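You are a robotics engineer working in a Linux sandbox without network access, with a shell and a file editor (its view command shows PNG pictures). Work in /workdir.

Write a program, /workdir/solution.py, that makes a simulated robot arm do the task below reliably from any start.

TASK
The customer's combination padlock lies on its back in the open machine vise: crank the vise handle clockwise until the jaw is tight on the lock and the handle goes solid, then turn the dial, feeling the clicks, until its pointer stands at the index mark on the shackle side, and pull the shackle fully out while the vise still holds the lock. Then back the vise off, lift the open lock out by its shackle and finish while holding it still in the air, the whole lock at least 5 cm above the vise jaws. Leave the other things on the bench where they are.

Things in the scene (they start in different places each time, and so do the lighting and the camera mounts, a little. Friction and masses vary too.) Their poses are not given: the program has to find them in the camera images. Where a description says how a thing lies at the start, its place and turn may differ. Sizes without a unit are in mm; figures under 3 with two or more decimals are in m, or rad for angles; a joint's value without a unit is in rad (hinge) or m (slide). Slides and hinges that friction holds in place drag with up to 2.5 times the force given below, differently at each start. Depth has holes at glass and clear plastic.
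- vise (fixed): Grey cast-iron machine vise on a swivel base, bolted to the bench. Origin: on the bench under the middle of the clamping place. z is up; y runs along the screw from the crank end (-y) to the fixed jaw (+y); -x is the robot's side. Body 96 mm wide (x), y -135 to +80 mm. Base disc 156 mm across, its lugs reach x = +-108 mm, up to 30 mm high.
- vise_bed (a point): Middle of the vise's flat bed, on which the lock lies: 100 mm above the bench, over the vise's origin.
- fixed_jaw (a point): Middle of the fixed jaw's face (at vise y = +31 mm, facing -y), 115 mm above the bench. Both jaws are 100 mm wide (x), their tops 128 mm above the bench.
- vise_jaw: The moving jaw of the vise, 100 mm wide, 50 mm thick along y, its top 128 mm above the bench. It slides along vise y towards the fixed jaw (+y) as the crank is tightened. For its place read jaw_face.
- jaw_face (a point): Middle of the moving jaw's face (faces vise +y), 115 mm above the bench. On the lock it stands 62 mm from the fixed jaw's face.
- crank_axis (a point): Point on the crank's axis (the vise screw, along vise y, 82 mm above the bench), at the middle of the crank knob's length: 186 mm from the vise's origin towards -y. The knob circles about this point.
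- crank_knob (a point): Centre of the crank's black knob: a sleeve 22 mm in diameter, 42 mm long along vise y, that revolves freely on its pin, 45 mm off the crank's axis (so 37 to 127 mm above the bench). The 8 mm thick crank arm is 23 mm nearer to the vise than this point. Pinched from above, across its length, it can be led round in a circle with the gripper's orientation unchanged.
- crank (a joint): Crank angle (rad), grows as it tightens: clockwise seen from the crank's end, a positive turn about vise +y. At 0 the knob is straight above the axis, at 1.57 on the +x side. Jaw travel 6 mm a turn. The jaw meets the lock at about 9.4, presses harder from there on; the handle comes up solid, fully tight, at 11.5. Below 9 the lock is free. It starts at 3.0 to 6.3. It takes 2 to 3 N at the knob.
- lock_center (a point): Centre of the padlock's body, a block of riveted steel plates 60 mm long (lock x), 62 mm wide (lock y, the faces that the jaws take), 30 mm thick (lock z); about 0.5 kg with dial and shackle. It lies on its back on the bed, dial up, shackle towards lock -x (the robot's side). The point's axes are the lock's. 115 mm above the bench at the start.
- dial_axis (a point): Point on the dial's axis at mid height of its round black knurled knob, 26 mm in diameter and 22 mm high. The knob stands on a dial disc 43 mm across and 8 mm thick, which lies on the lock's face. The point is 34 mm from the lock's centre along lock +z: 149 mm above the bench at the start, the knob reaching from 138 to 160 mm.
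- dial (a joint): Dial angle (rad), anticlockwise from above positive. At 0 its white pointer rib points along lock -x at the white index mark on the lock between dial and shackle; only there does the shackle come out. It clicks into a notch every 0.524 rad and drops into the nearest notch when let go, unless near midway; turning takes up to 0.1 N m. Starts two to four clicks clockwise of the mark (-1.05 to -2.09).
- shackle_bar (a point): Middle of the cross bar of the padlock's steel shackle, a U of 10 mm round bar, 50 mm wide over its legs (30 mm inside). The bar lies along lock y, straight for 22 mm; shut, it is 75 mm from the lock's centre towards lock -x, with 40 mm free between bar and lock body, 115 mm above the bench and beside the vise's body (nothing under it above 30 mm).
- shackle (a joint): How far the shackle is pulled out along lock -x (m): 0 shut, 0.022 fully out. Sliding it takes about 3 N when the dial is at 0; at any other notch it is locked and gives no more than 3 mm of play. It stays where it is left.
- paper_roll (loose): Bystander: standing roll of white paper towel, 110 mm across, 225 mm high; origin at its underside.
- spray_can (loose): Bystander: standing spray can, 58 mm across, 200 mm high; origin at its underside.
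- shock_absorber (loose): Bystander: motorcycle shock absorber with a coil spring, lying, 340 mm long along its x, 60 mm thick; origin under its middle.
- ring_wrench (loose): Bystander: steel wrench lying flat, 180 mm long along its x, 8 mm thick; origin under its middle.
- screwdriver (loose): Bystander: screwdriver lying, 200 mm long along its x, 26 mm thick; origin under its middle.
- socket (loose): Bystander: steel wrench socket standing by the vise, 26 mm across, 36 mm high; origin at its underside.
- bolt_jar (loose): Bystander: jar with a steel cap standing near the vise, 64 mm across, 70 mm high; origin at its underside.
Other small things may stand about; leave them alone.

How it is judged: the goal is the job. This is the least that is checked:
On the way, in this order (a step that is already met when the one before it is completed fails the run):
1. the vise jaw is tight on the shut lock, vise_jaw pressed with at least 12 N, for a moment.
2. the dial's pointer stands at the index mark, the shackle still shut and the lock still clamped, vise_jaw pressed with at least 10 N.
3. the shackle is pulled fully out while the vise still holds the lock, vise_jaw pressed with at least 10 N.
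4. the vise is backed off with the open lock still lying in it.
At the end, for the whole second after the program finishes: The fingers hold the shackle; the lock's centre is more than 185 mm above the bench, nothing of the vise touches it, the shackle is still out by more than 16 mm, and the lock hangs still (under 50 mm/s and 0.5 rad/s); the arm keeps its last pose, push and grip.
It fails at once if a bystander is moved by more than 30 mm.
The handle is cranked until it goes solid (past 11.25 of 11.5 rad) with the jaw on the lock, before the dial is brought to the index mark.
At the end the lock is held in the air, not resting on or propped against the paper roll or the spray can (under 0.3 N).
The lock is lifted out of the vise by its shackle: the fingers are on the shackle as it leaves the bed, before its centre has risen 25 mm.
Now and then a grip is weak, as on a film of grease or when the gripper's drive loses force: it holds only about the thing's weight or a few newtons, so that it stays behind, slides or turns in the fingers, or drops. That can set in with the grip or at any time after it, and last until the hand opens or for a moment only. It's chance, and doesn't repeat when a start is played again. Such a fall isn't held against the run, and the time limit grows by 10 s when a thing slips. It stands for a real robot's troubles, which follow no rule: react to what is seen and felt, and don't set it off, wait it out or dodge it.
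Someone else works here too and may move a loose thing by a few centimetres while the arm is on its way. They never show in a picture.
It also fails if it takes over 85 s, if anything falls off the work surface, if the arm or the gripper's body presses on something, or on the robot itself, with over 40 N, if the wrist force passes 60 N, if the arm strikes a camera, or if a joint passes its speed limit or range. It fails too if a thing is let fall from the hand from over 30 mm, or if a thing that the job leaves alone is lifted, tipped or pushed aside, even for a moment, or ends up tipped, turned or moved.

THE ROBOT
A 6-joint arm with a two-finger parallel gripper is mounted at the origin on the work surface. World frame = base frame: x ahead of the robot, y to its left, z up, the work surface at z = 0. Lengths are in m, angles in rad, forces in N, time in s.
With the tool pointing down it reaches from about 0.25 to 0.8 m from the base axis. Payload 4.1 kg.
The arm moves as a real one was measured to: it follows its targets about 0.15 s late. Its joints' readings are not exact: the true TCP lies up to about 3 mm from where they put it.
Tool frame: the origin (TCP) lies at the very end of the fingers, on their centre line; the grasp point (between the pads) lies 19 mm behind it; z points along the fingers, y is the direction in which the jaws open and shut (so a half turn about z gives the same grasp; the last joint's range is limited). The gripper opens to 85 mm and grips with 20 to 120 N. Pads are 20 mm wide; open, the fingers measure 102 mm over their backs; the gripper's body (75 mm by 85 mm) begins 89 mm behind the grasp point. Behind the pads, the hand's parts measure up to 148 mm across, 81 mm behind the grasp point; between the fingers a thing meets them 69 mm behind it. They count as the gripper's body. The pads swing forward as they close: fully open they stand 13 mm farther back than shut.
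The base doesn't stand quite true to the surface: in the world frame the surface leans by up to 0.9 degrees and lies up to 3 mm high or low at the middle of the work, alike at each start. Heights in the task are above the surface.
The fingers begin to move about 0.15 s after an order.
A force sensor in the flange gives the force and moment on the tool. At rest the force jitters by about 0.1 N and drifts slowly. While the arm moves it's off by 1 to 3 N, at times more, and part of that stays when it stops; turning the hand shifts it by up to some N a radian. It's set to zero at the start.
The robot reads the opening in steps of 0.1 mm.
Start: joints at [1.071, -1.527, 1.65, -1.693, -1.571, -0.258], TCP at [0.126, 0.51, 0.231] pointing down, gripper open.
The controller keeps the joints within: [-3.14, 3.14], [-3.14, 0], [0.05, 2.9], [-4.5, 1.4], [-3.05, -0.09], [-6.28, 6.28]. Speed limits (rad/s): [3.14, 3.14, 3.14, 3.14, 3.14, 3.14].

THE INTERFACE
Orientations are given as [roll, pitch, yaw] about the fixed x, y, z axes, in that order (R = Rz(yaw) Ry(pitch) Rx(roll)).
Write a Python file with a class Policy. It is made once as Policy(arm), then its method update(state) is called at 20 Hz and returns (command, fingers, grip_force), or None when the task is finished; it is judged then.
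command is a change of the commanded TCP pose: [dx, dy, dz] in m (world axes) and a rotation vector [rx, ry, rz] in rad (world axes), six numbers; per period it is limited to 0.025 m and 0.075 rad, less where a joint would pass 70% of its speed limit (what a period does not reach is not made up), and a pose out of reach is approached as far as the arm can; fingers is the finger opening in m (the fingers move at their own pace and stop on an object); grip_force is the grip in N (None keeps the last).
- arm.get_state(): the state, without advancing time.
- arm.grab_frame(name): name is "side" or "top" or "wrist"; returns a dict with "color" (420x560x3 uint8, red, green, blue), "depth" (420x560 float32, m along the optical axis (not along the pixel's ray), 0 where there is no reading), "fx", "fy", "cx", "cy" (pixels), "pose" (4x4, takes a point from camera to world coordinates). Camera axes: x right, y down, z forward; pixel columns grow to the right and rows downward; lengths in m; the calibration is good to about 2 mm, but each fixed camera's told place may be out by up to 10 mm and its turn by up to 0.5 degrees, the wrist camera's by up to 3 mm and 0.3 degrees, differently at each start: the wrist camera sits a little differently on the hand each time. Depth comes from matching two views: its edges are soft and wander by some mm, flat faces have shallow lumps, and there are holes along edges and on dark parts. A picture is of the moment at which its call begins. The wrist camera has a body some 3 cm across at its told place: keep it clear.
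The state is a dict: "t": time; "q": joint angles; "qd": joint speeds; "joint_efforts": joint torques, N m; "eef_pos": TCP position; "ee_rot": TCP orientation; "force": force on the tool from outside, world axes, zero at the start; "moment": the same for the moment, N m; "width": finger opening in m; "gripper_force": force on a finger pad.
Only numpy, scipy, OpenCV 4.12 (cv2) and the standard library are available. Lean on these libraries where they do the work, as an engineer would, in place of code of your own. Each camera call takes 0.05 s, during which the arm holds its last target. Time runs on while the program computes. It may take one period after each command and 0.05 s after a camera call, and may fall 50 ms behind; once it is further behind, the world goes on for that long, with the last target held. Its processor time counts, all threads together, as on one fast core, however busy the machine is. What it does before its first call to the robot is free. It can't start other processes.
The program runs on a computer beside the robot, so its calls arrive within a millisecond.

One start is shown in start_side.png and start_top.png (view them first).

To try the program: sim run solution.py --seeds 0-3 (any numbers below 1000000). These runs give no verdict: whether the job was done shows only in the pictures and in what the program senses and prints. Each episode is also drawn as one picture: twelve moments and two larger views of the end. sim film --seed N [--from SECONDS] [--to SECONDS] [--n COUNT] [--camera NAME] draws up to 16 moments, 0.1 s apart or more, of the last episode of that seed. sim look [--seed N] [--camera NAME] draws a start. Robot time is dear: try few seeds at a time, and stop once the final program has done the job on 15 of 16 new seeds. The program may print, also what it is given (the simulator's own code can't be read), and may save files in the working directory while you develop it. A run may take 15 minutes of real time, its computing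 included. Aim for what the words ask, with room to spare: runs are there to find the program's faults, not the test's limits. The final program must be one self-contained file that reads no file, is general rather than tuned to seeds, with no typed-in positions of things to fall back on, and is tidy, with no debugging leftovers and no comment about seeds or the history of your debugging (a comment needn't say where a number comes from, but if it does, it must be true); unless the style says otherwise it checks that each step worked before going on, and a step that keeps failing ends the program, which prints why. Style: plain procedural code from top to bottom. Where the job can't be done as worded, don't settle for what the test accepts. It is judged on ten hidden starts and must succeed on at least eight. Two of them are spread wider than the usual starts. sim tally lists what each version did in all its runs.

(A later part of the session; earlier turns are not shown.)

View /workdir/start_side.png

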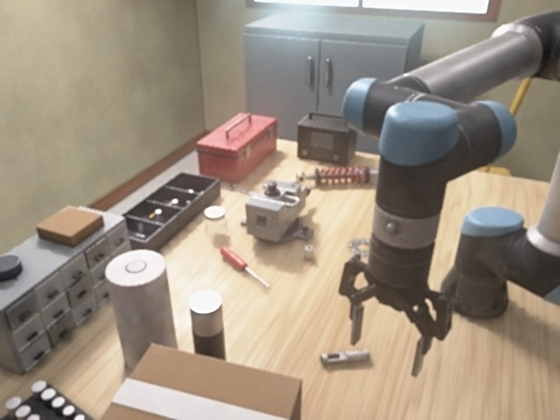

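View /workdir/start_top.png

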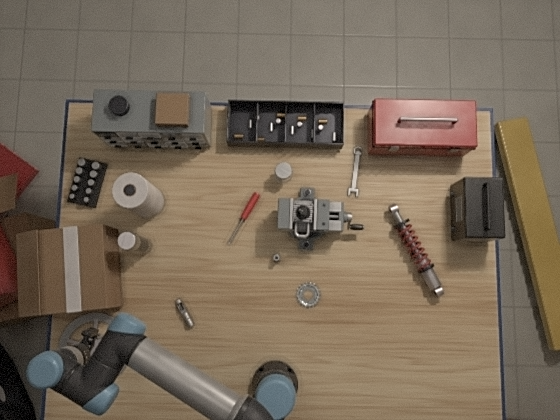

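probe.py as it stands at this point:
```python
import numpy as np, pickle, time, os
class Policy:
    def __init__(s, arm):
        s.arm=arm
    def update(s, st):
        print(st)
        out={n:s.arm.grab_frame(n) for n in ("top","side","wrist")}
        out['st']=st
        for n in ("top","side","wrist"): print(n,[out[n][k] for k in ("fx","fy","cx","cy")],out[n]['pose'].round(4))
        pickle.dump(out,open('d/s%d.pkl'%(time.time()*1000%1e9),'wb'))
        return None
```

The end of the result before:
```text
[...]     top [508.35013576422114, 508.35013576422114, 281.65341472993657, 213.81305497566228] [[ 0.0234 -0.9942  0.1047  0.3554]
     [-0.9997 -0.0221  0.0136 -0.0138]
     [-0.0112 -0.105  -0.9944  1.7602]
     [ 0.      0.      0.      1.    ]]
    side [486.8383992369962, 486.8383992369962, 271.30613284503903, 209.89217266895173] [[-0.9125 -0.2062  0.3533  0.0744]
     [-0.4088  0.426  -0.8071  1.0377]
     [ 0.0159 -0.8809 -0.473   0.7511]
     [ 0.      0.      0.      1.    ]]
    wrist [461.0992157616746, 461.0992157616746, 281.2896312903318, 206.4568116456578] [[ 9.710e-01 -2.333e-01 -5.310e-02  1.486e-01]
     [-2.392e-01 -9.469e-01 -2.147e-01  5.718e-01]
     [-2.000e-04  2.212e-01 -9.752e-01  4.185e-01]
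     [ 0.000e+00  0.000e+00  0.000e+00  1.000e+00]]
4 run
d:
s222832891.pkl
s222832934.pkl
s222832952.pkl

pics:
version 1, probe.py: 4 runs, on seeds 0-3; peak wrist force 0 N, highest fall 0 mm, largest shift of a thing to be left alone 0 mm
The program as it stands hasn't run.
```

```bash
cd /workdir; ls -la d pics; cat > v1.py <<'E'
import numpy as np,pickle,cv2,glob
rows=[]
for f in sorted(glob.glob('d/s*.pkl')):
    o=pickle.load(open(f,'rb'));fr=o['top']
    d=fr['depth'];v,u=np.mgrid[:420,:560]
    P=np.stack([(u-fr['cx'])/fr['fx']*d,(v-fr['cy'])/fr['fy']*d,d],-1)@fr['pose'][:3,:3].T+fr['pose'][:3,3]
    h=cv2.applyColorMap(np.clip((P[...,2]+.02)/.2*255,0,255).astype(np.uint8),cv2.COLORMAP_TURBO);h[d==0]=0
    sl=np.s_[140:290,220:420]
    rows.append(cv2.resize(np.hstack([fr['color'][sl][...,::-1],h[sl]]),None,fx=3,fy=3,interpolation=cv2.INTER_NEAREST))
cv2.imwrite('d/a.png',np.vstack(rows))
cv2.imwrite('d/b.png',o['wrist']['color'][...,::-1])
E
python3 v1.py
```

View /workdir/d/a.png

View /workdir/d/b.png

```text
d:
total 14492
drwxr-xr-x 2 agent agent    4096 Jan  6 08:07 .
drwxr-xr-x 4 agent agent    4096 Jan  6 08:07 ..
-rw-r--r-- 1 agent agent 4940941 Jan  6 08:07 s222832891.pkl
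-rw-r--r-- 1 agent agent 4940941 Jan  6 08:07 s222832934.pkl
-rw-r--r-- 1 agent agent 4940941 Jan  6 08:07 s222832952.pkl

pics:
total 8
drwxr-xr-x 2 agent agent 4096 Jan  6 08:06 .
drwxr-xr-x 4 agent agent 4096 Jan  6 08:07 ..
```

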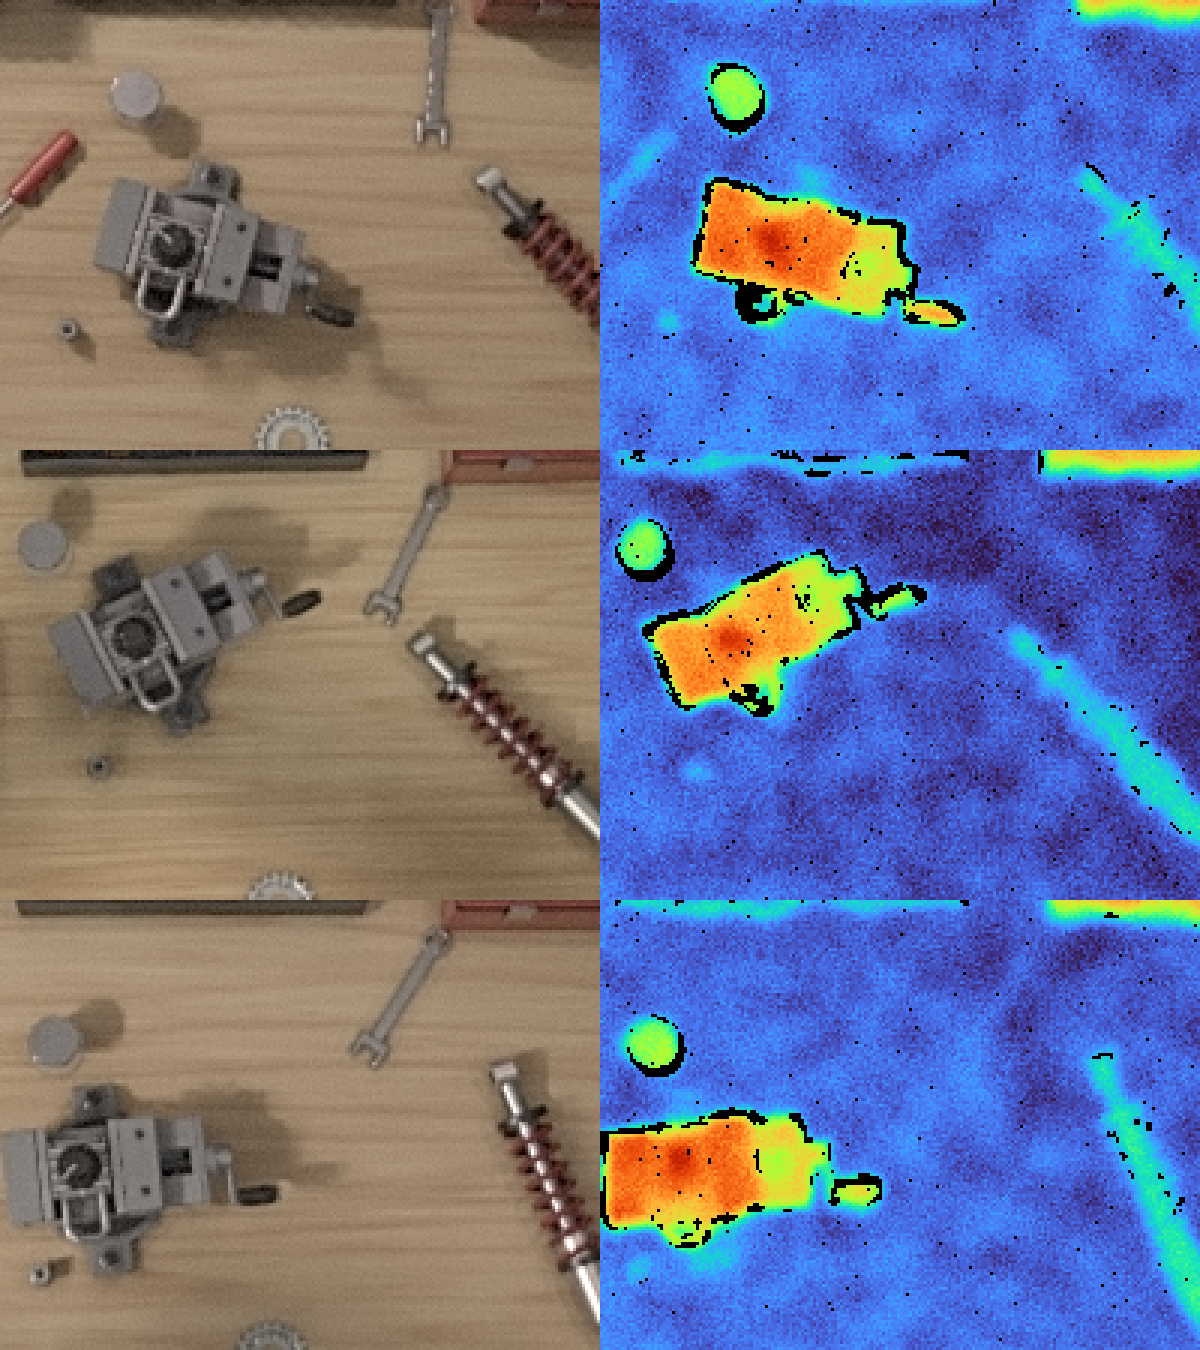

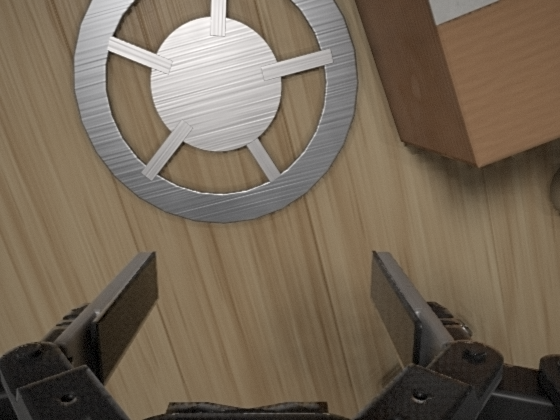

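```bash
cd /workdir; cat > base.py <<'E'
import numpy as np, cv2, pickle, os
from scipy.spatial.transform import Rotation as Rot
cv2.setNumThreads(1)
DT=0.05
def cloud(fr):
    d=fr['depth'];v,u=np.mgrid[:d.shape[0],:d.shape[1]].astype(np.float32)
    T=fr['pose'].astype(np.float32)
    return np.stack([(u-fr['cx'])/fr['fx']*d,(v-fr['cy'])/fr['fy']*d,d],-1)@T[:3,:3].T+T[:3,3]
def Rz(a): return Rot.from_euler('z',a).as_matrix()
def coarse(fr):
    P=cloud(fr)[fr['depth']>0]
    cell=.005;lo=np.array([.1,-.55]);n=(170,220)
    ij=np.floor((P[:,:2]-lo)/cell).astype(int);ok=(ij>=0).all(1)&(ij<n).all(1)&(P[:,2]>-.04)
    P=P[ok];ij=ij[ok]
    z=P[:,2]-np.median(P[:,2])
    H=np.zeros(n,np.float32);np.maximum.at(H,tuple(ij.T),np.minimum(z,.22))
    H=cv2.medianBlur(H,3)
    g=(np.arange(81)-40)*cell;X,Y=np.meshgrid(g,g,indexing='ij')
    best=(9e9,)
    for a in np.radians(np.arange(-60,61,4)):
        x=X*np.cos(a)+Y*np.sin(a);y=-X*np.sin(a)+Y*np.cos(a)
        T=np.zeros_like(x)
        T[(abs(x)<.048)&(y>-.135)&(y<.08)]=.095
        T[(abs(x)<.05)&(y>-.085)&(y<.075)]=.125
        T[np.hypot(x,y)<.016]=.15
        M=((abs(x)<.08)&(y>-.16)&(y<.11)).astype(np.float32)
        S=cv2.matchTemplate(H,T.astype(np.float32),cv2.TM_SQDIFF,mask=M)/M.sum()
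        i,j=np.unravel_index(S.argmin(),S.shape)
        if S[i,j]<best[0]: best=(S[i,j],lo+(np.array([i,j])+40.5)*cell,a)
    return best[1],best[2],np.sqrt(best[0])
E
cat > t.py <<'E'
from base import *
import glob,time
for f in sorted(glob.glob('d/s*.pkl')):
    o=pickle.load(open(f,'rb'));t=time.time();print(coarse(o['top']),time.time()-t)
E
python3 t.py
cat base.py - > probe.py <<'E'
class Policy:
    def __init__(s, arm):
        s.arm=arm; s.g=None
    def update(s, st):
        s.st=st
        if s.g is None: s.g=s.job()
        return next(s.g,None)
    def move(s,p,yaw,T):
        p0=s.p.copy();y0=s.yaw;n=int(T/DT)
        for k in range(1,n+1):
            u=k/n;u=u*u*(3-2*u)
            q=p0+(p-p0)*u;y=y0+(yaw-y0)*u
            c=np.r_[q-s.p,0,0,y-s.yaw];s.p=q;s.yaw=y
            yield c,.085,40
        for k in range(8): yield np.zeros(6),.085,40
        print(s.st['t'],s.st['eef_pos']-s.p,s.st['ee_rot'],s.yaw,s.st['force'],s.st['moment'])
    def job(s):
        s.p=s.st['eef_pos'].copy();s.yaw=s.st['ee_rot'][2]
        top=s.arm.grab_frame('top')
        o,a,e=coarse(top);print(o,a,e)
        W=lambda *v: np.r_[o,0]+Rz(a)@v
        out={'top':top,'o':o,'a':a,'fr':[]}
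        yield from s.move(s.p+[0,0,.1],s.yaw,.7)
        yield from s.move(W(-.04,-.1,.3),a+np.pi/2,2.2)
        out['fr'].append(s.arm.grab_frame('wrist'))
        yield from s.move(W(0,-.09,.21),a+np.pi/2,1)
        out['fr'].append(s.arm.grab_frame('wrist'))
        yield from s.move(W(0,-.21,.18),a+np.pi/2,1)
        out['fr'].append(s.arm.grab_frame('wrist'))
        yield from s.move(W(-.06,0,.2),a,2)
        out['fr'].append(s.arm.grab_frame('wrist'))
        pickle.dump(out,open('d/w%d.pkl'%(o[0]*1e5),'wb'))
E
sim run probe.py --seeds 0-3; ls d pics
```

```text
(array([0.5075, 0.0225]), np.float64(-0.20943951023931956), np.float32(0.02410455)) 0.5253438949584961
(array([0.5775, 0.0675]), np.float64(0.4188790204786391), np.float32(0.025358222)) 0.5009045600891113
(array([0.4975, 0.1025]), np.float64(0.13962634015954636), np.float32(0.027344765)) 0.5190861225128174
seed 0: ran (10.73 s, 0.33 s of it while the program computed)
  peaks (forces smoothed over 0.04 s; joint_speed as a share of its limit): {'wrist_N': 1.08, 'joint_speed': 0.45}
  printed:
    [0.4975 0.1025] 0.13962634015954636 0.027344765
    1.4333 [ 1.44221870e-05  3.41293852e-05 -8.08943046e-05] [-3.14158860e+00 -1.72794044e-05  1.32898800e+00] 1.3290120013664364 [-0.06420694 -0.09125729 -0.28899323] [0.00990779 0.00823902 0.00250577]
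    4.0333 [-3.25699143e-05  5.96831232e-05  3.72569769e-06] [-3.14157020e+00  8.61856358e-05  1.71033600e+00] 1.710422666954443 [-3.2627185   0.60384822  0.13208083] [0.01505765 0.11218374 0.00099141]
    5.4833 [-2.73078619e-05  6.32304396e-07  3.47363943e-05] [-3.14154132e+00  7.39245978e-05  1.71042000e+00] 1.710422666954443 [-2.79029008  0.10597594  0.31000682] [ 0.00097406  0.10746211 -0.00090511]
    6.9333 [-3.65920908e-06  5.47036757e-05  1.42932260e-05] [-3.14156694e+00  8.82689547e-05  1.71039600e+00] 1.710422666954443 [-2.83308353  0.81844526  0.10207573] [ 0.02210824  0.1020933  -0.00115664]
    9.3833 [ 7.80875385e-06 -1.59358030e-05 -1.88784914e-06] [-3.14158669e+00  9.34573986e-05  1.39884001e-01] 0.13962634015954634 [ 5.73959344 -5.34971552 -0.09484449] [-0.19792966 -0.17747394 -0.06724011]
seed 1: ran (10.72 s, 0.32 s of it while the program computed)
  peaks (forces smoothed over 0.04 s; joint_speed as a share of its limit): {'wrist_N': 1.09, 'joint_speed': 0.5}
  printed:
    [0.5775 0.0675] 0.4188790204786391 0.025358222
    1.4167 [ 2.31195094e-05  2.18984396e-05 -8.65335313e-05] [ 3.14157350e+00 -1.11536425e-05  1.32898800e+00] 1.329000001072259 [ 0.19778503  0.2795428  -0.18726247] [0.00247775 0.00223489 0.00027773]
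    4.0167 [-4.32666280e-05  4.06004341e-05 -1.07211744e-05] [-3.14155569e+00  8.41803401e-05  1.98956400e+00] 1.9896753472735358 [1.30677183 3.07535827 0.01852625] [ 0.00903948 -0.01092608 -0.02061615]
    5.4667 [-1.00166672e-05 -1.27055834e-05  3.99724622e-05] [-3.14156053e+00  8.61403613e-05  1.98968400e+00] 1.9896753472735358 [1.43502382 2.763968   0.60749646] [ 0.01612098 -0.00243184 -0.02398389]
    6.9167 [-2.16266241e-05  3.88872651e-05 -8.34921835e-07] [-3.14156567e+00  8.10696649e-05  1.98963600e+00] 1.9896753472735358 [1.42120972 3.18161148 0.0554679 ] [ 0.01222784  0.00106367 -0.03729189]
    9.3667 [ 3.43220116e-05 -2.66601641e-05  1.13760625e-05] [-3.14159071e+00  5.22198092e-05  4.19100001e-01] 0.41887902047863923 [-3.3471777  -0.9771371   0.23859733] [-0.00423867  0.02446335 -0.01260358]
seed 2: ran (10.73 s, 0.33 s of it while the program computed)
  peaks (forces smoothed over 0.04 s; joint_speed as a share of its limit): {'wrist_N': 1.08, 'joint_speed': 0.46}
  printed:
    [0.5725 0.0125] 0.06981317007977318 0.025396228
    1.4333 [ 1.25642662e-05  3.34687602e-05 -8.67630699e-05] [-3.14157394e+00 -8.73952830e-06  1.32898800e+00] 1.3290000014191659 [ 0.52970519  0.0318958  -0.57941054] [ 0.00066937  0.00039086 -0.00534211]
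    4.0333 [-3.27391649e-05  4.34509813e-05 -1.38975838e-05] [-3.14153903e+00  8.44332815e-05  1.64052000e+00] 1.6406094968746698 [-0.05613001  0.69358156  0.12209472] [-0.01577882  0.01287937  0.00451896]
    5.4833 [-2.06916454e-05  3.25690288e-06  2.00681347e-05] [-3.14151556e+00  6.08984785e-05  1.64064000e+00] 1.6406094968746698 [-0.3003458   0.72537155  0.49043727] [-0.01431104 -0.00252175  0.00375388]
    6.9333 [-9.06521727e-06  4.08436621e-05 -1.39431113e-06] [-3.14152862e+00  7.68331480e-05  1.64056800e+00] 1.6406094968746698 [0.46699582 0.59563961 0.23709688] [-0.00800882  0.01379546  0.01271944]
    9.3833 [ 2.44638720e-05 -2.36345615e-05  2.22505400e-05] [3.14159164e+00 4.70051745e-05 7.00680003e-02] 0.06981317007977328 [-1.8637244  -1.84614579  0.00641738] [ 8.60578219e-05 -9.54488571e-03 -3.76423786e-02]
seed 3: ran (10.72 s, 0.33 s of it while the program computed)
  peaks (forces smoothed over 0.04 s; joint_speed as a share of its limit): {'wrist_N': 1.09, 'joint_speed': 0.47}
  printed:
    [0.5075 0.0225] -0.20943951023931956 0.02410455
    1.425 [ 2.20360889e-05  1.99147862e-05 -9.84939200e-05] [-3.14158248e+00  5.92553844e-06  1.32900000e+00] 1.3290000008785836 [ 0.09081761 -0.30185519 -0.73251506] [-0.01280032 -0.00050089 -0.0112882 ]
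    4.025 [-3.17807092e-05  3.97983930e-05 -2.31793082e-05] [-3.14149693e+00  1.03928031e-04  1.36132801e+00] 1.361356816555577 [-0.38135325  0.29456327 -0.3680148 ] [-0.0052261   0.01328584  0.00190182]
    5.475 [-1.32749644e-05  1.54225906e-07  2.73055888e-05] [-3.14154363e+00  7.95529002e-05  1.36137600e+00] 1.361356816555577 [-0.46952036 -0.10040055 -0.50923947] [-0.01262145  0.00753447  0.0023288 ]
    6.925 [1.73598977e-05 3.51694945e-05 1.02330549e-05] [-3.14155879e+00  8.09515444e-05  1.36131600e+00] 1.361356816555577 [-0.15575371  0.32046326 -0.29461159] [-0.00105779  0.01134476  0.00099239]
    9.375 [ 2.50145076e-06 -2.99952595e-05 -5.91202723e-06] [-3.14157073e+00  1.04002544e-04 -2.09208000e-01] -0.20943951023931962 [-0.17710848 -2.36749203 -0.49189106] [-0.03500371  0.01338186 -0.02458235]
seed 0 drawn, picture: /workdir/pics/film_8_0.png
seed 1 drawn, picture: /workdir/pics/film_8_1.png
seed 2 drawn, picture: /workdir/pics/film_8_2.png
seed 3 drawn, picture: /workdir/pics/film_8_3.png
4 run
d:
a.png
b.png
s222832891.pkl
s222832934.pkl
s222832952.pkl
w49750.pkl
w50750.pkl
w57250.pkl
w57750.pkl

pics:
film_8_0.png
film_8_1.png
film_8_2.png
film_8_3.png
```

```bash
cd /workdir; cat > v2.py <<'E'
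from base import *
import glob
rows=[];hr=[]
for f in sorted(glob.glob('d/w*.pkl')):
    o=pickle.load(open(f,'rb'))
    rows.append(np.hstack([fr['color'][...,::-1] for fr in o['fr']]))
    r=[]
    for fr in o['fr']:
        P=cloud(fr);h=cv2.applyColorMap(np.clip((P[...,2]-.02)/.15*255,0,255).astype(np.uint8),cv2.COLORMAP_TURBO);h[fr['depth']==0]=0;r.append(h)
    hr.append(np.hstack(r))
cv2.imwrite('d/a.png',np.vstack(rows));cv2.imwrite('d/b.png',np.vstack(hr))
E
python3 v2.py
```

View /workdir/d/a.png

View /workdir/d/b.png

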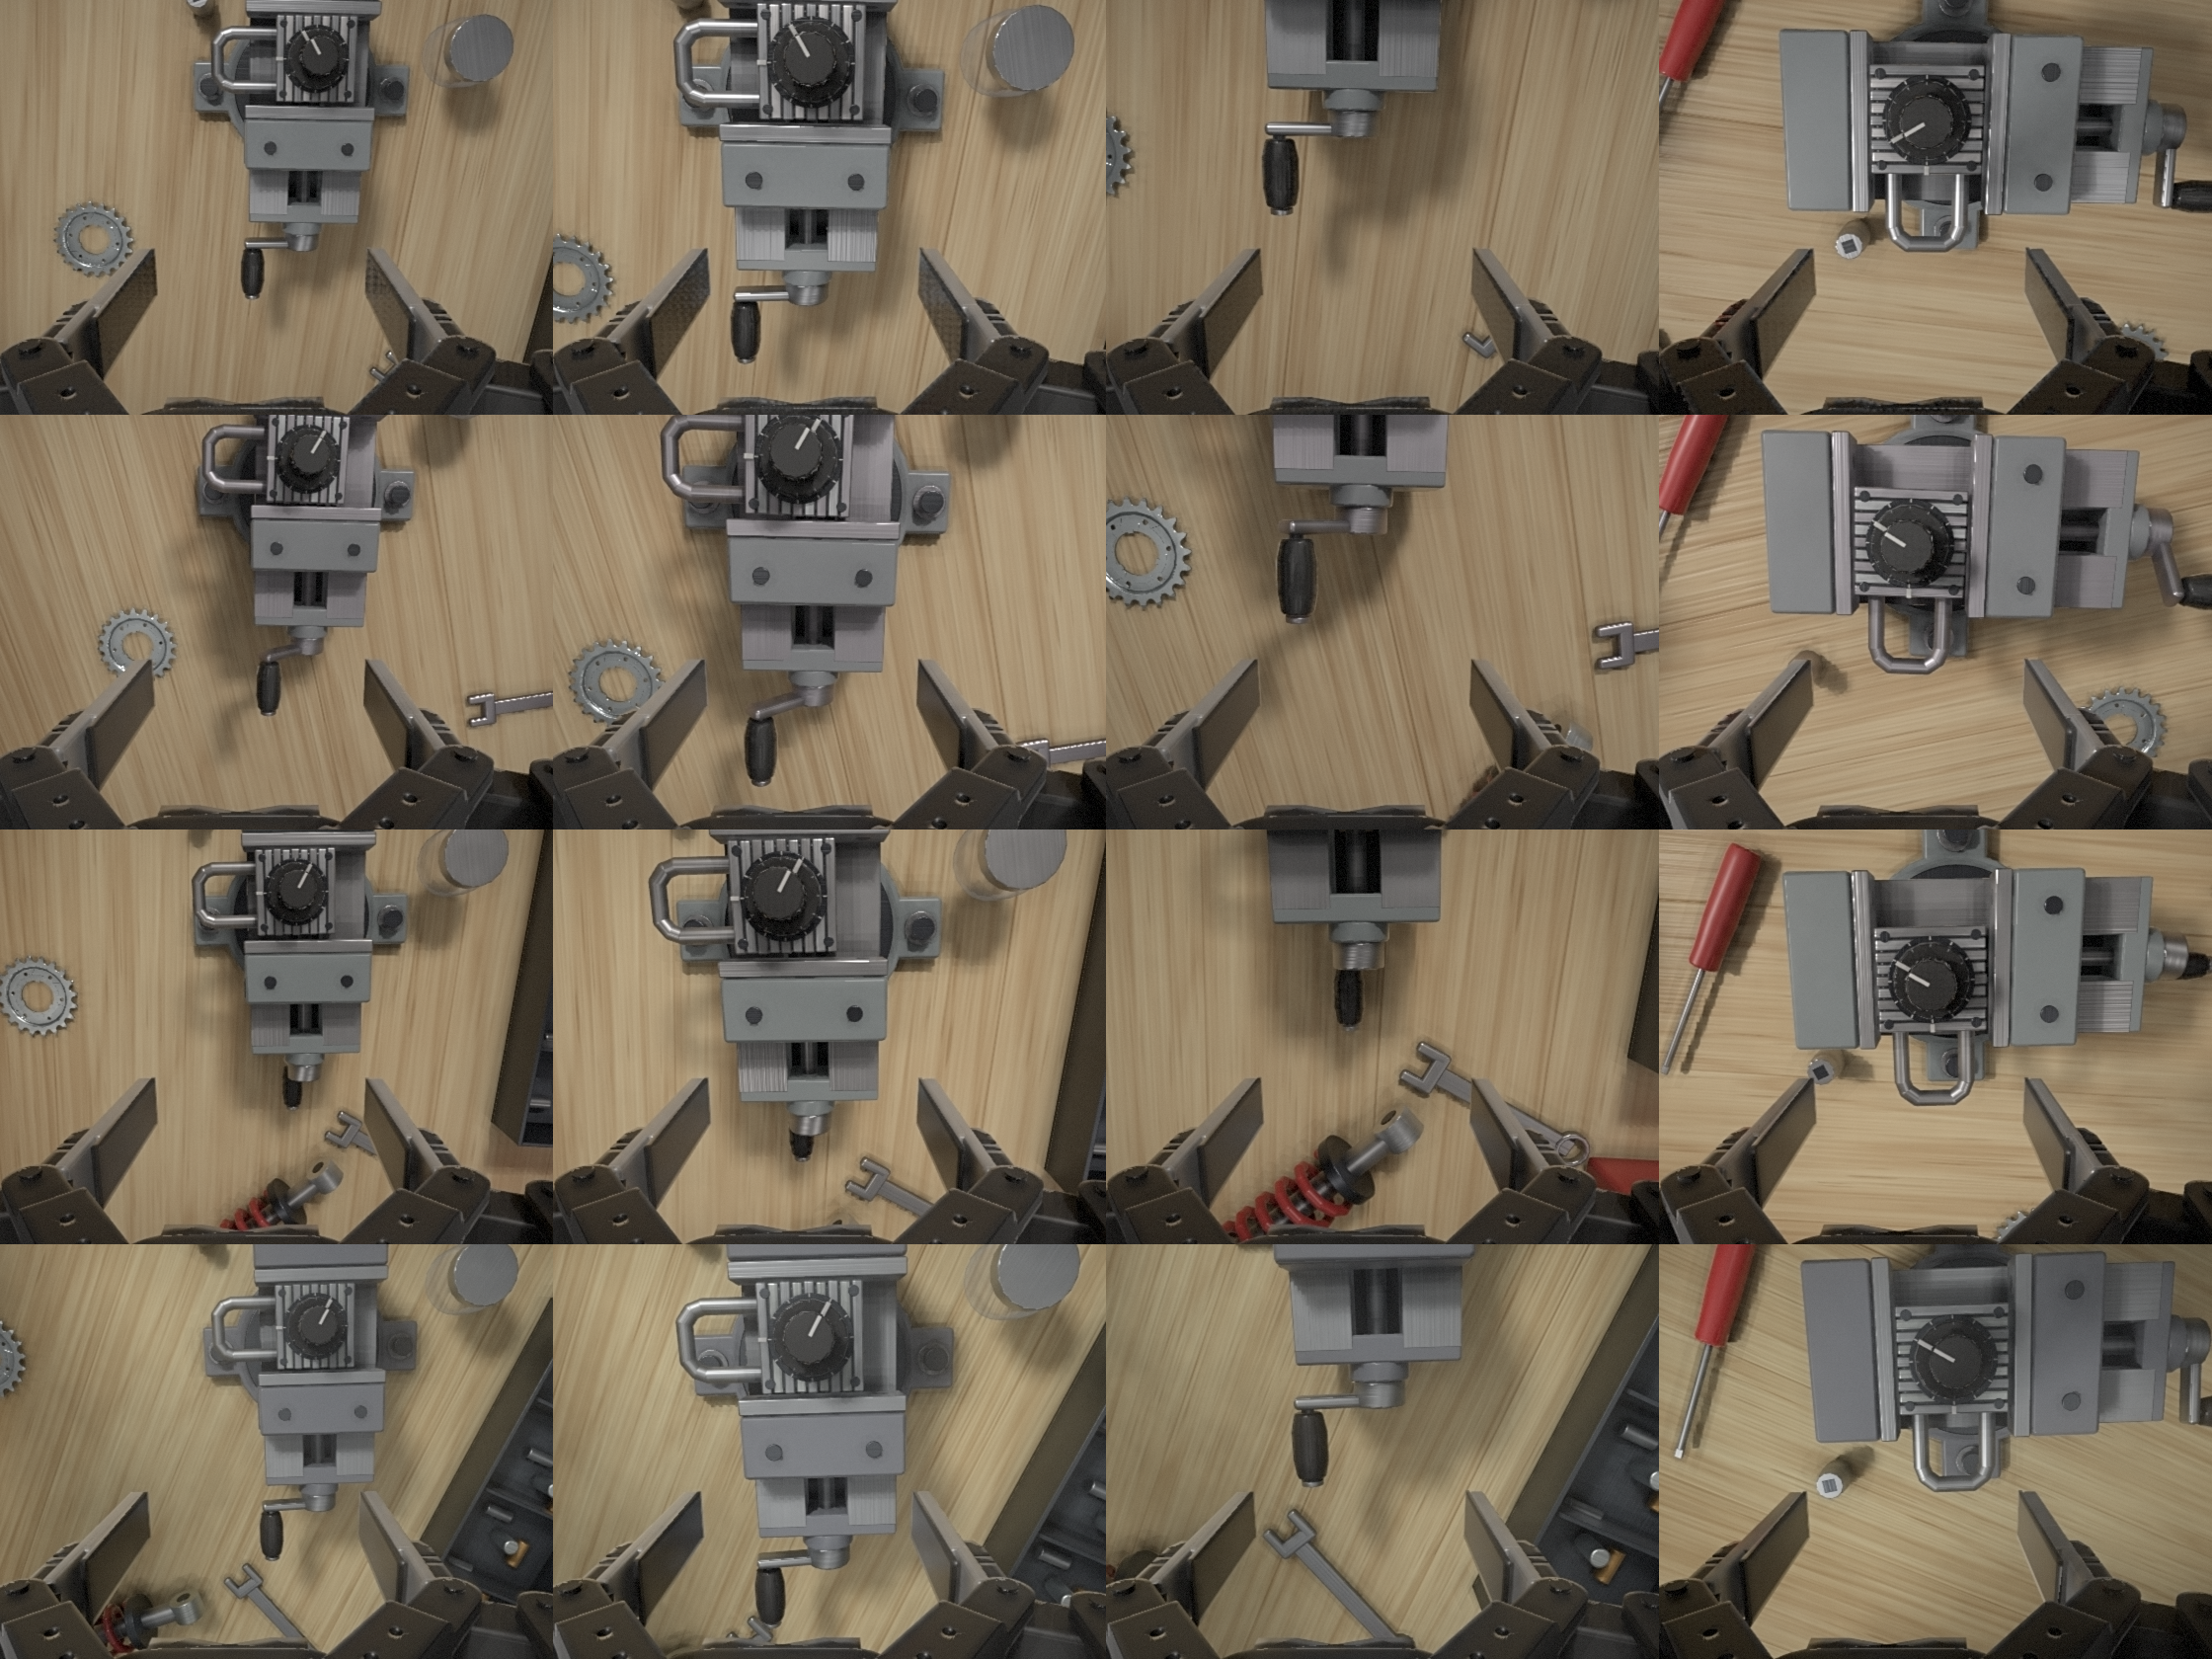

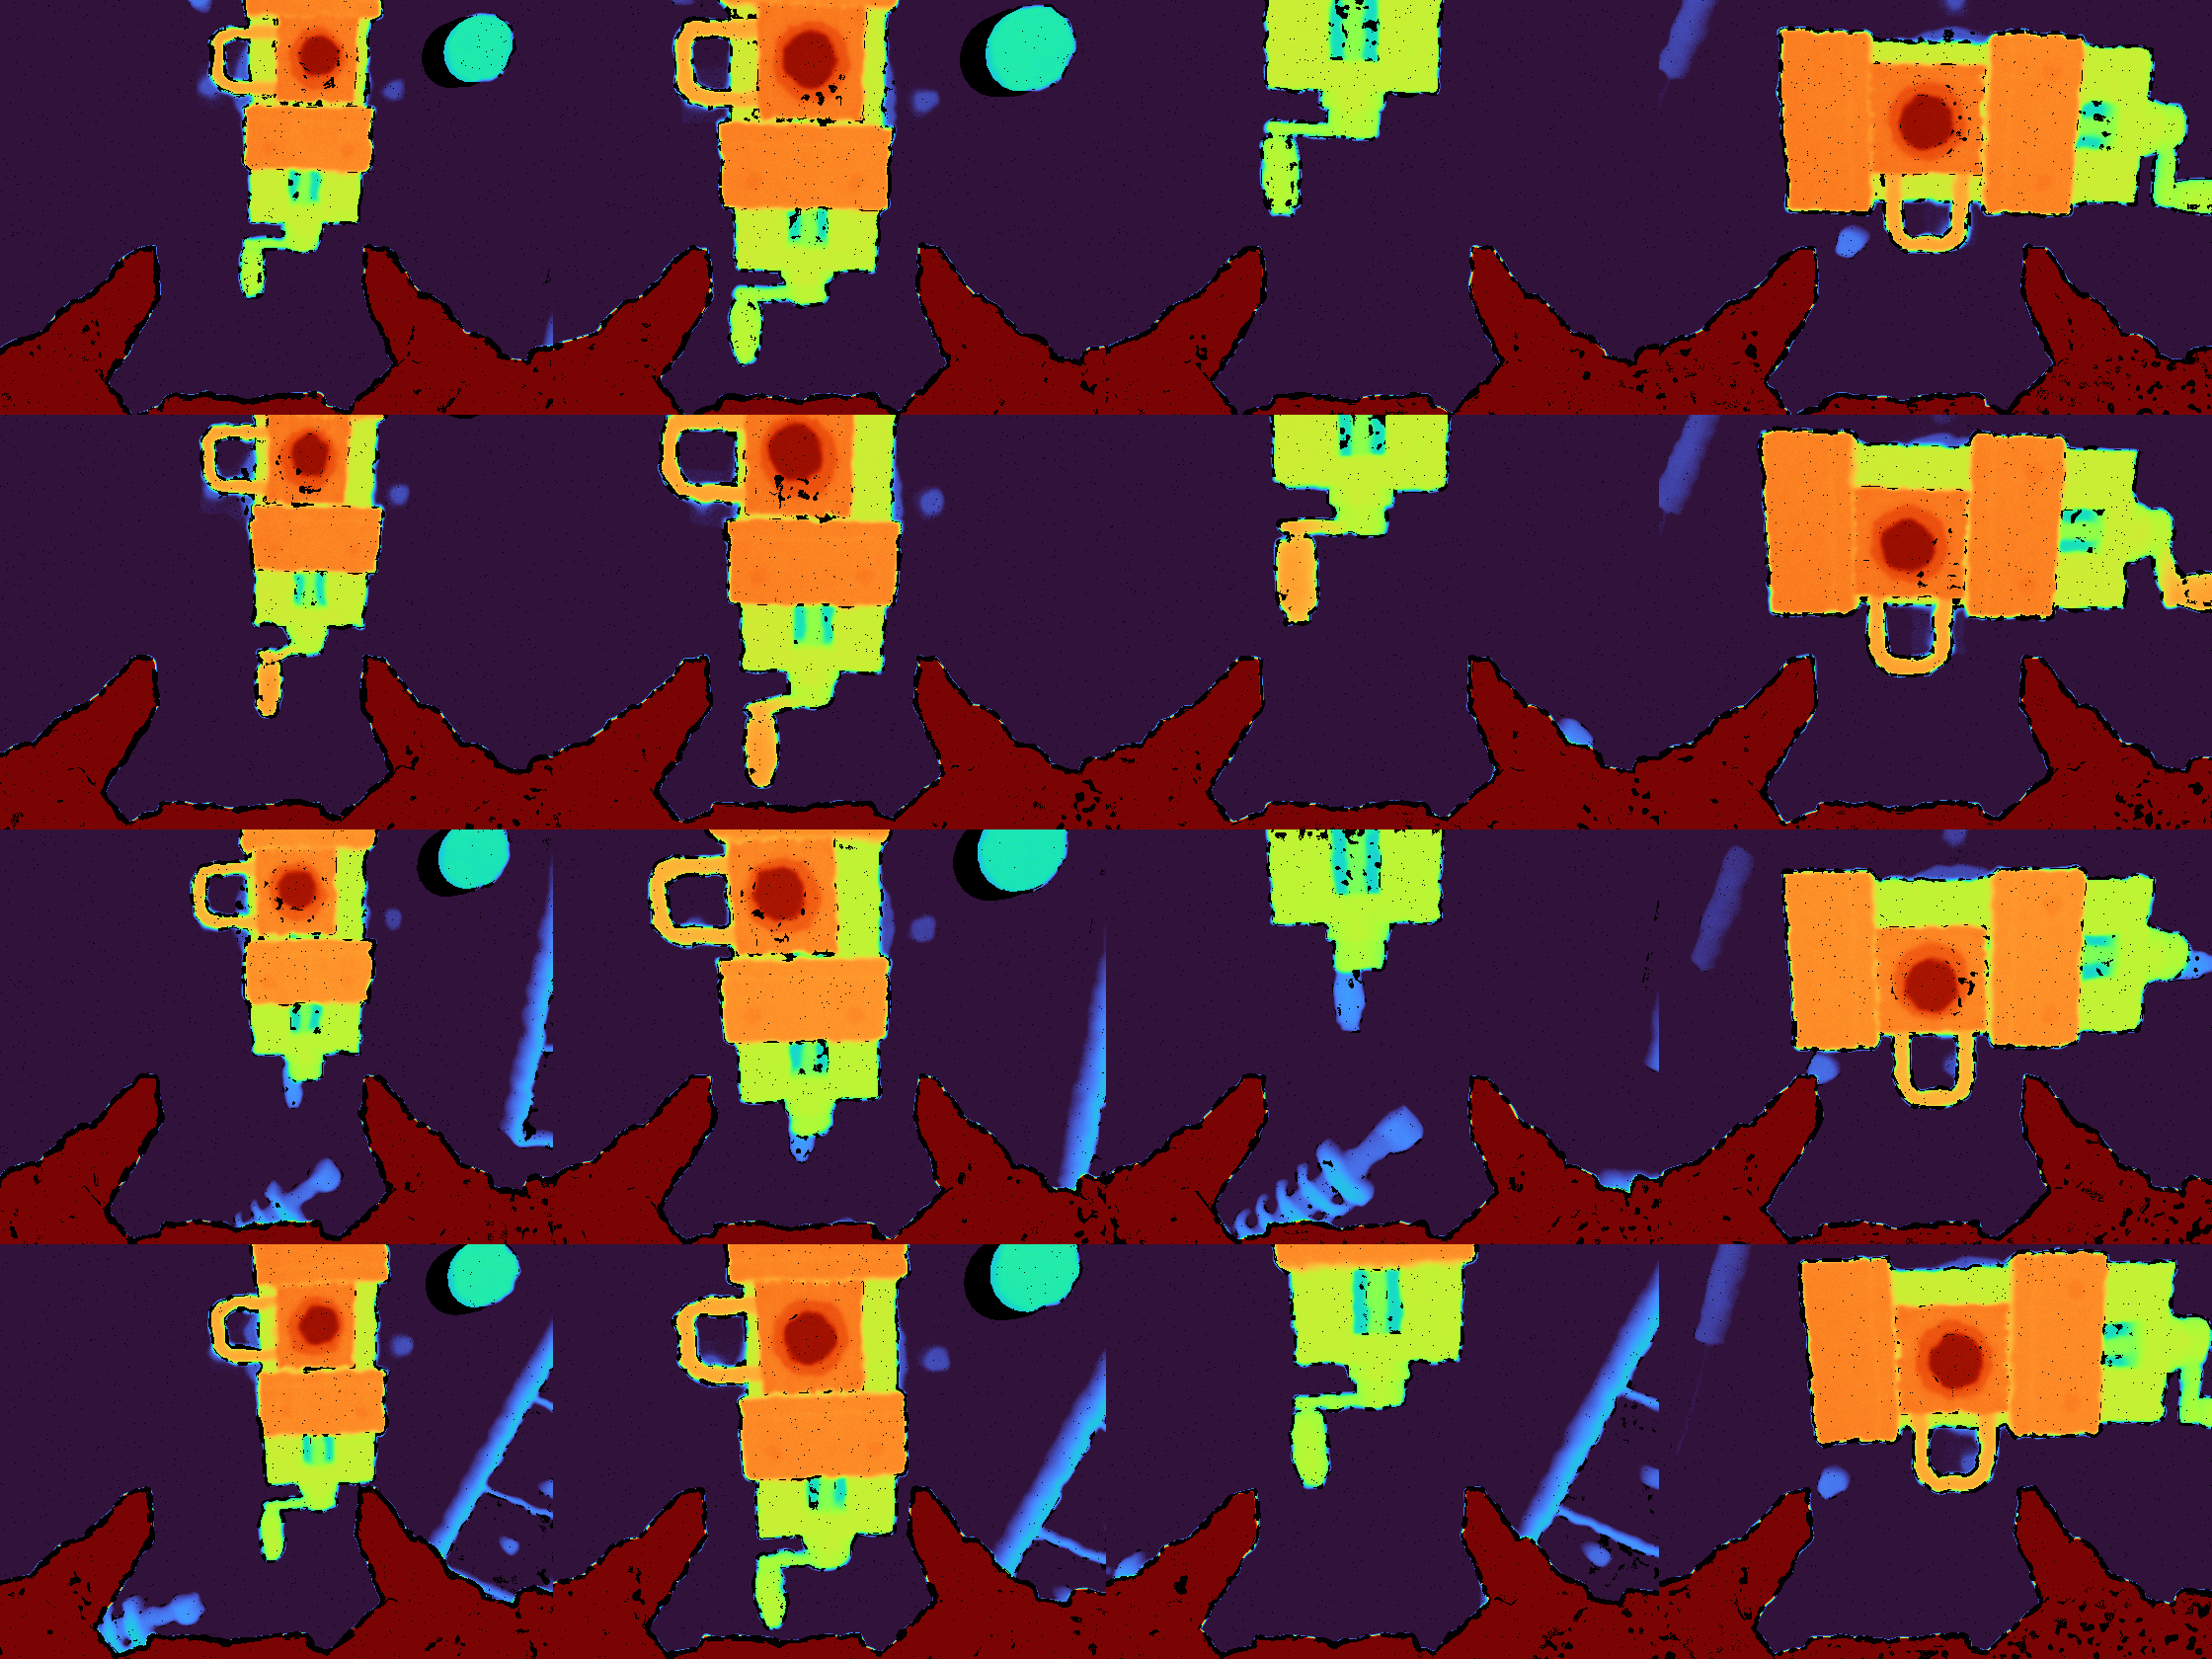

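```bash
cd /workdir; cat > v3.py <<'E'
from base import *
import glob
from scipy.optimize import least_squares
def raster(P,lo,n,cell=.001):
    ij=np.floor((P[:,:2]-lo)/cell).astype(int);ok=(ij>=0).all(1)&(ij<n).all(1)
    H=np.zeros(n,np.float32);np.maximum.at(H,tuple(ij[ok].T),P[ok,2]);return H
rows=[]
for f in sorted(glob.glob('d/w*.pkl')):
    o=pickle.load(open(f,'rb'));r=[]
    for k in (1,2,3):
        fr=o['fr'][k];P=cloud(fr)[fr['depth']>0];P=P[P[:,2]<.17]
        L=(P-np.r_[o['o'],0])@Rz(o['a'])
        H=raster(L,np.array([-.11,-.23]),(200,330))
        h=cv2.applyColorMap(np.clip((H-.02)/.15*255,0,255).astype(np.uint8),cv2.COLORMAP_TURBO);h[H==0]=0
        h=cv2.resize(h,None,fx=2,fy=2,interpolation=0)
        for x in (-50,0,50):h[(x+110)*2,::3]=255
        for y in (-186,-135,0,31,80):h[::3,(y+230)*2]=255
        r.append(h)
        j=(abs(L[:,0])<.035)&(L[:,1]>-.075)&(L[:,1]<-.05);b=(L[:,2]<.012)
        print(f,k,np.median(L[j,2]),np.median(L[b,2]),np.linalg.lstsq(np.c_[P[b,:2]-o['o'],np.ones(b.sum())],P[b,2],rcond=None)[0].round(4))
    rows.append(np.hstack(r))
    # fingers
    fr=o['fr'][1];P=cloud(fr)[fr['depth']>0];tcp=np.r_[o['o'],0]+Rz(o['a'])@[0,-.09,.21]
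    T=(P-tcp)@(Rz(o['a']+np.pi/2)@np.diag([1,-1,-1]))
    for sg in (1,-1):
        m=(T[:,2]>-.045)&(T[:,2]<-.025)&(T[:,1]*sg>0);Q=T[m]
        t=T[(T[:,2]>-.045)&(T[:,2]<.005)&(T[:,1]*sg>0)]
        print('  fing',len(Q),np.percentile(Q[:,0],[10,50,90,98]).round(4),np.percentile(Q[:,1]*sg,[10,50,90]).round(4),np.percentile(t[:,2],[90,98]).round(4))
cv2.imwrite('d/a.png',np.vstack(rows))
E
python3 v3.py 2>/dev/null
```

View /workdir/d/a.png

```text
d/w49750.pkl 1 0.13180059194564817 0.0031930804252624507 [-0.0152  0.003   0.0044]
d/w49750.pkl 2 nan 0.002049028873443603 [-0.0155  0.0035  0.0037]
d/w49750.pkl 3 0.13184550404548642 0.006043791770935058 [-0.0109  0.0097  0.0047]
  fing 1099 [-0.0092  0.0022  0.0082  0.0087] [0.0426 0.0433 0.0489] [-0.0163 -0.0037]
  fing 1408 [-0.0098  0.0021  0.008   0.0084] [0.0413 0.0423 0.0476] [-0.0158 -0.0018]
d/w50750.pkl 1 0.13226100802421567 0.00397244095802307 [-0.0143  0.0032  0.0047]
d/w50750.pkl 2 nan 0.003358438611030578 [-0.015   0.0048  0.0041]
d/w50750.pkl 3 0.13240027427673337 0.006591320037841796 [-0.0112  0.0078  0.0052]
  fing 976 [-0.0081  0.0043  0.0102  0.0105] [0.0421 0.0426 0.0486] [-0.0135 -0.0027]
  fing 1279 [-0.0068  0.003   0.0098  0.0102] [0.0425 0.043  0.0485] [-0.0158 -0.0042]
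d/w57250.pkl 1 0.1291012465953827 0.0010260343551635742 [-0.0067  0.004   0.0018]
d/w57250.pkl 2 nan -0.00010807812213897705 [-0.0078  0.0025  0.0008]
d/w57250.pkl 3 0.12940776348114014 0.002919524908065796 [-0.0094  0.0041  0.0021]
  fing 1072 [-0.0099  0.0025  0.008   0.0083] [0.042  0.0428 0.0477] [-0.0146 -0.0013]
  fing 1402 [-0.0094  0.0014  0.0078  0.0081] [0.0421 0.0429 0.0476] [-0.0156 -0.0041]
d/w57750.pkl 1 0.13068583607673648 0.0038609206676483163 [-0.0063  0.0026  0.0044]
d/w57750.pkl 2 nan 0.002425298094749451 [-0.0039  0.0018  0.0033]
d/w57750.pkl 3 0.1308715492486954 0.005616828799247743 [-0.0103  0.0065  0.0045]
  fing 948 [-0.0081  0.0049  0.0091  0.0094] [0.0393 0.0403 0.0465] [-0.0139 -0.0004]
  fing 1354 [-0.0079  0.0025  0.0087  0.0091] [0.0445 0.0451 0.0504] [-0.0162 -0.0036]
```

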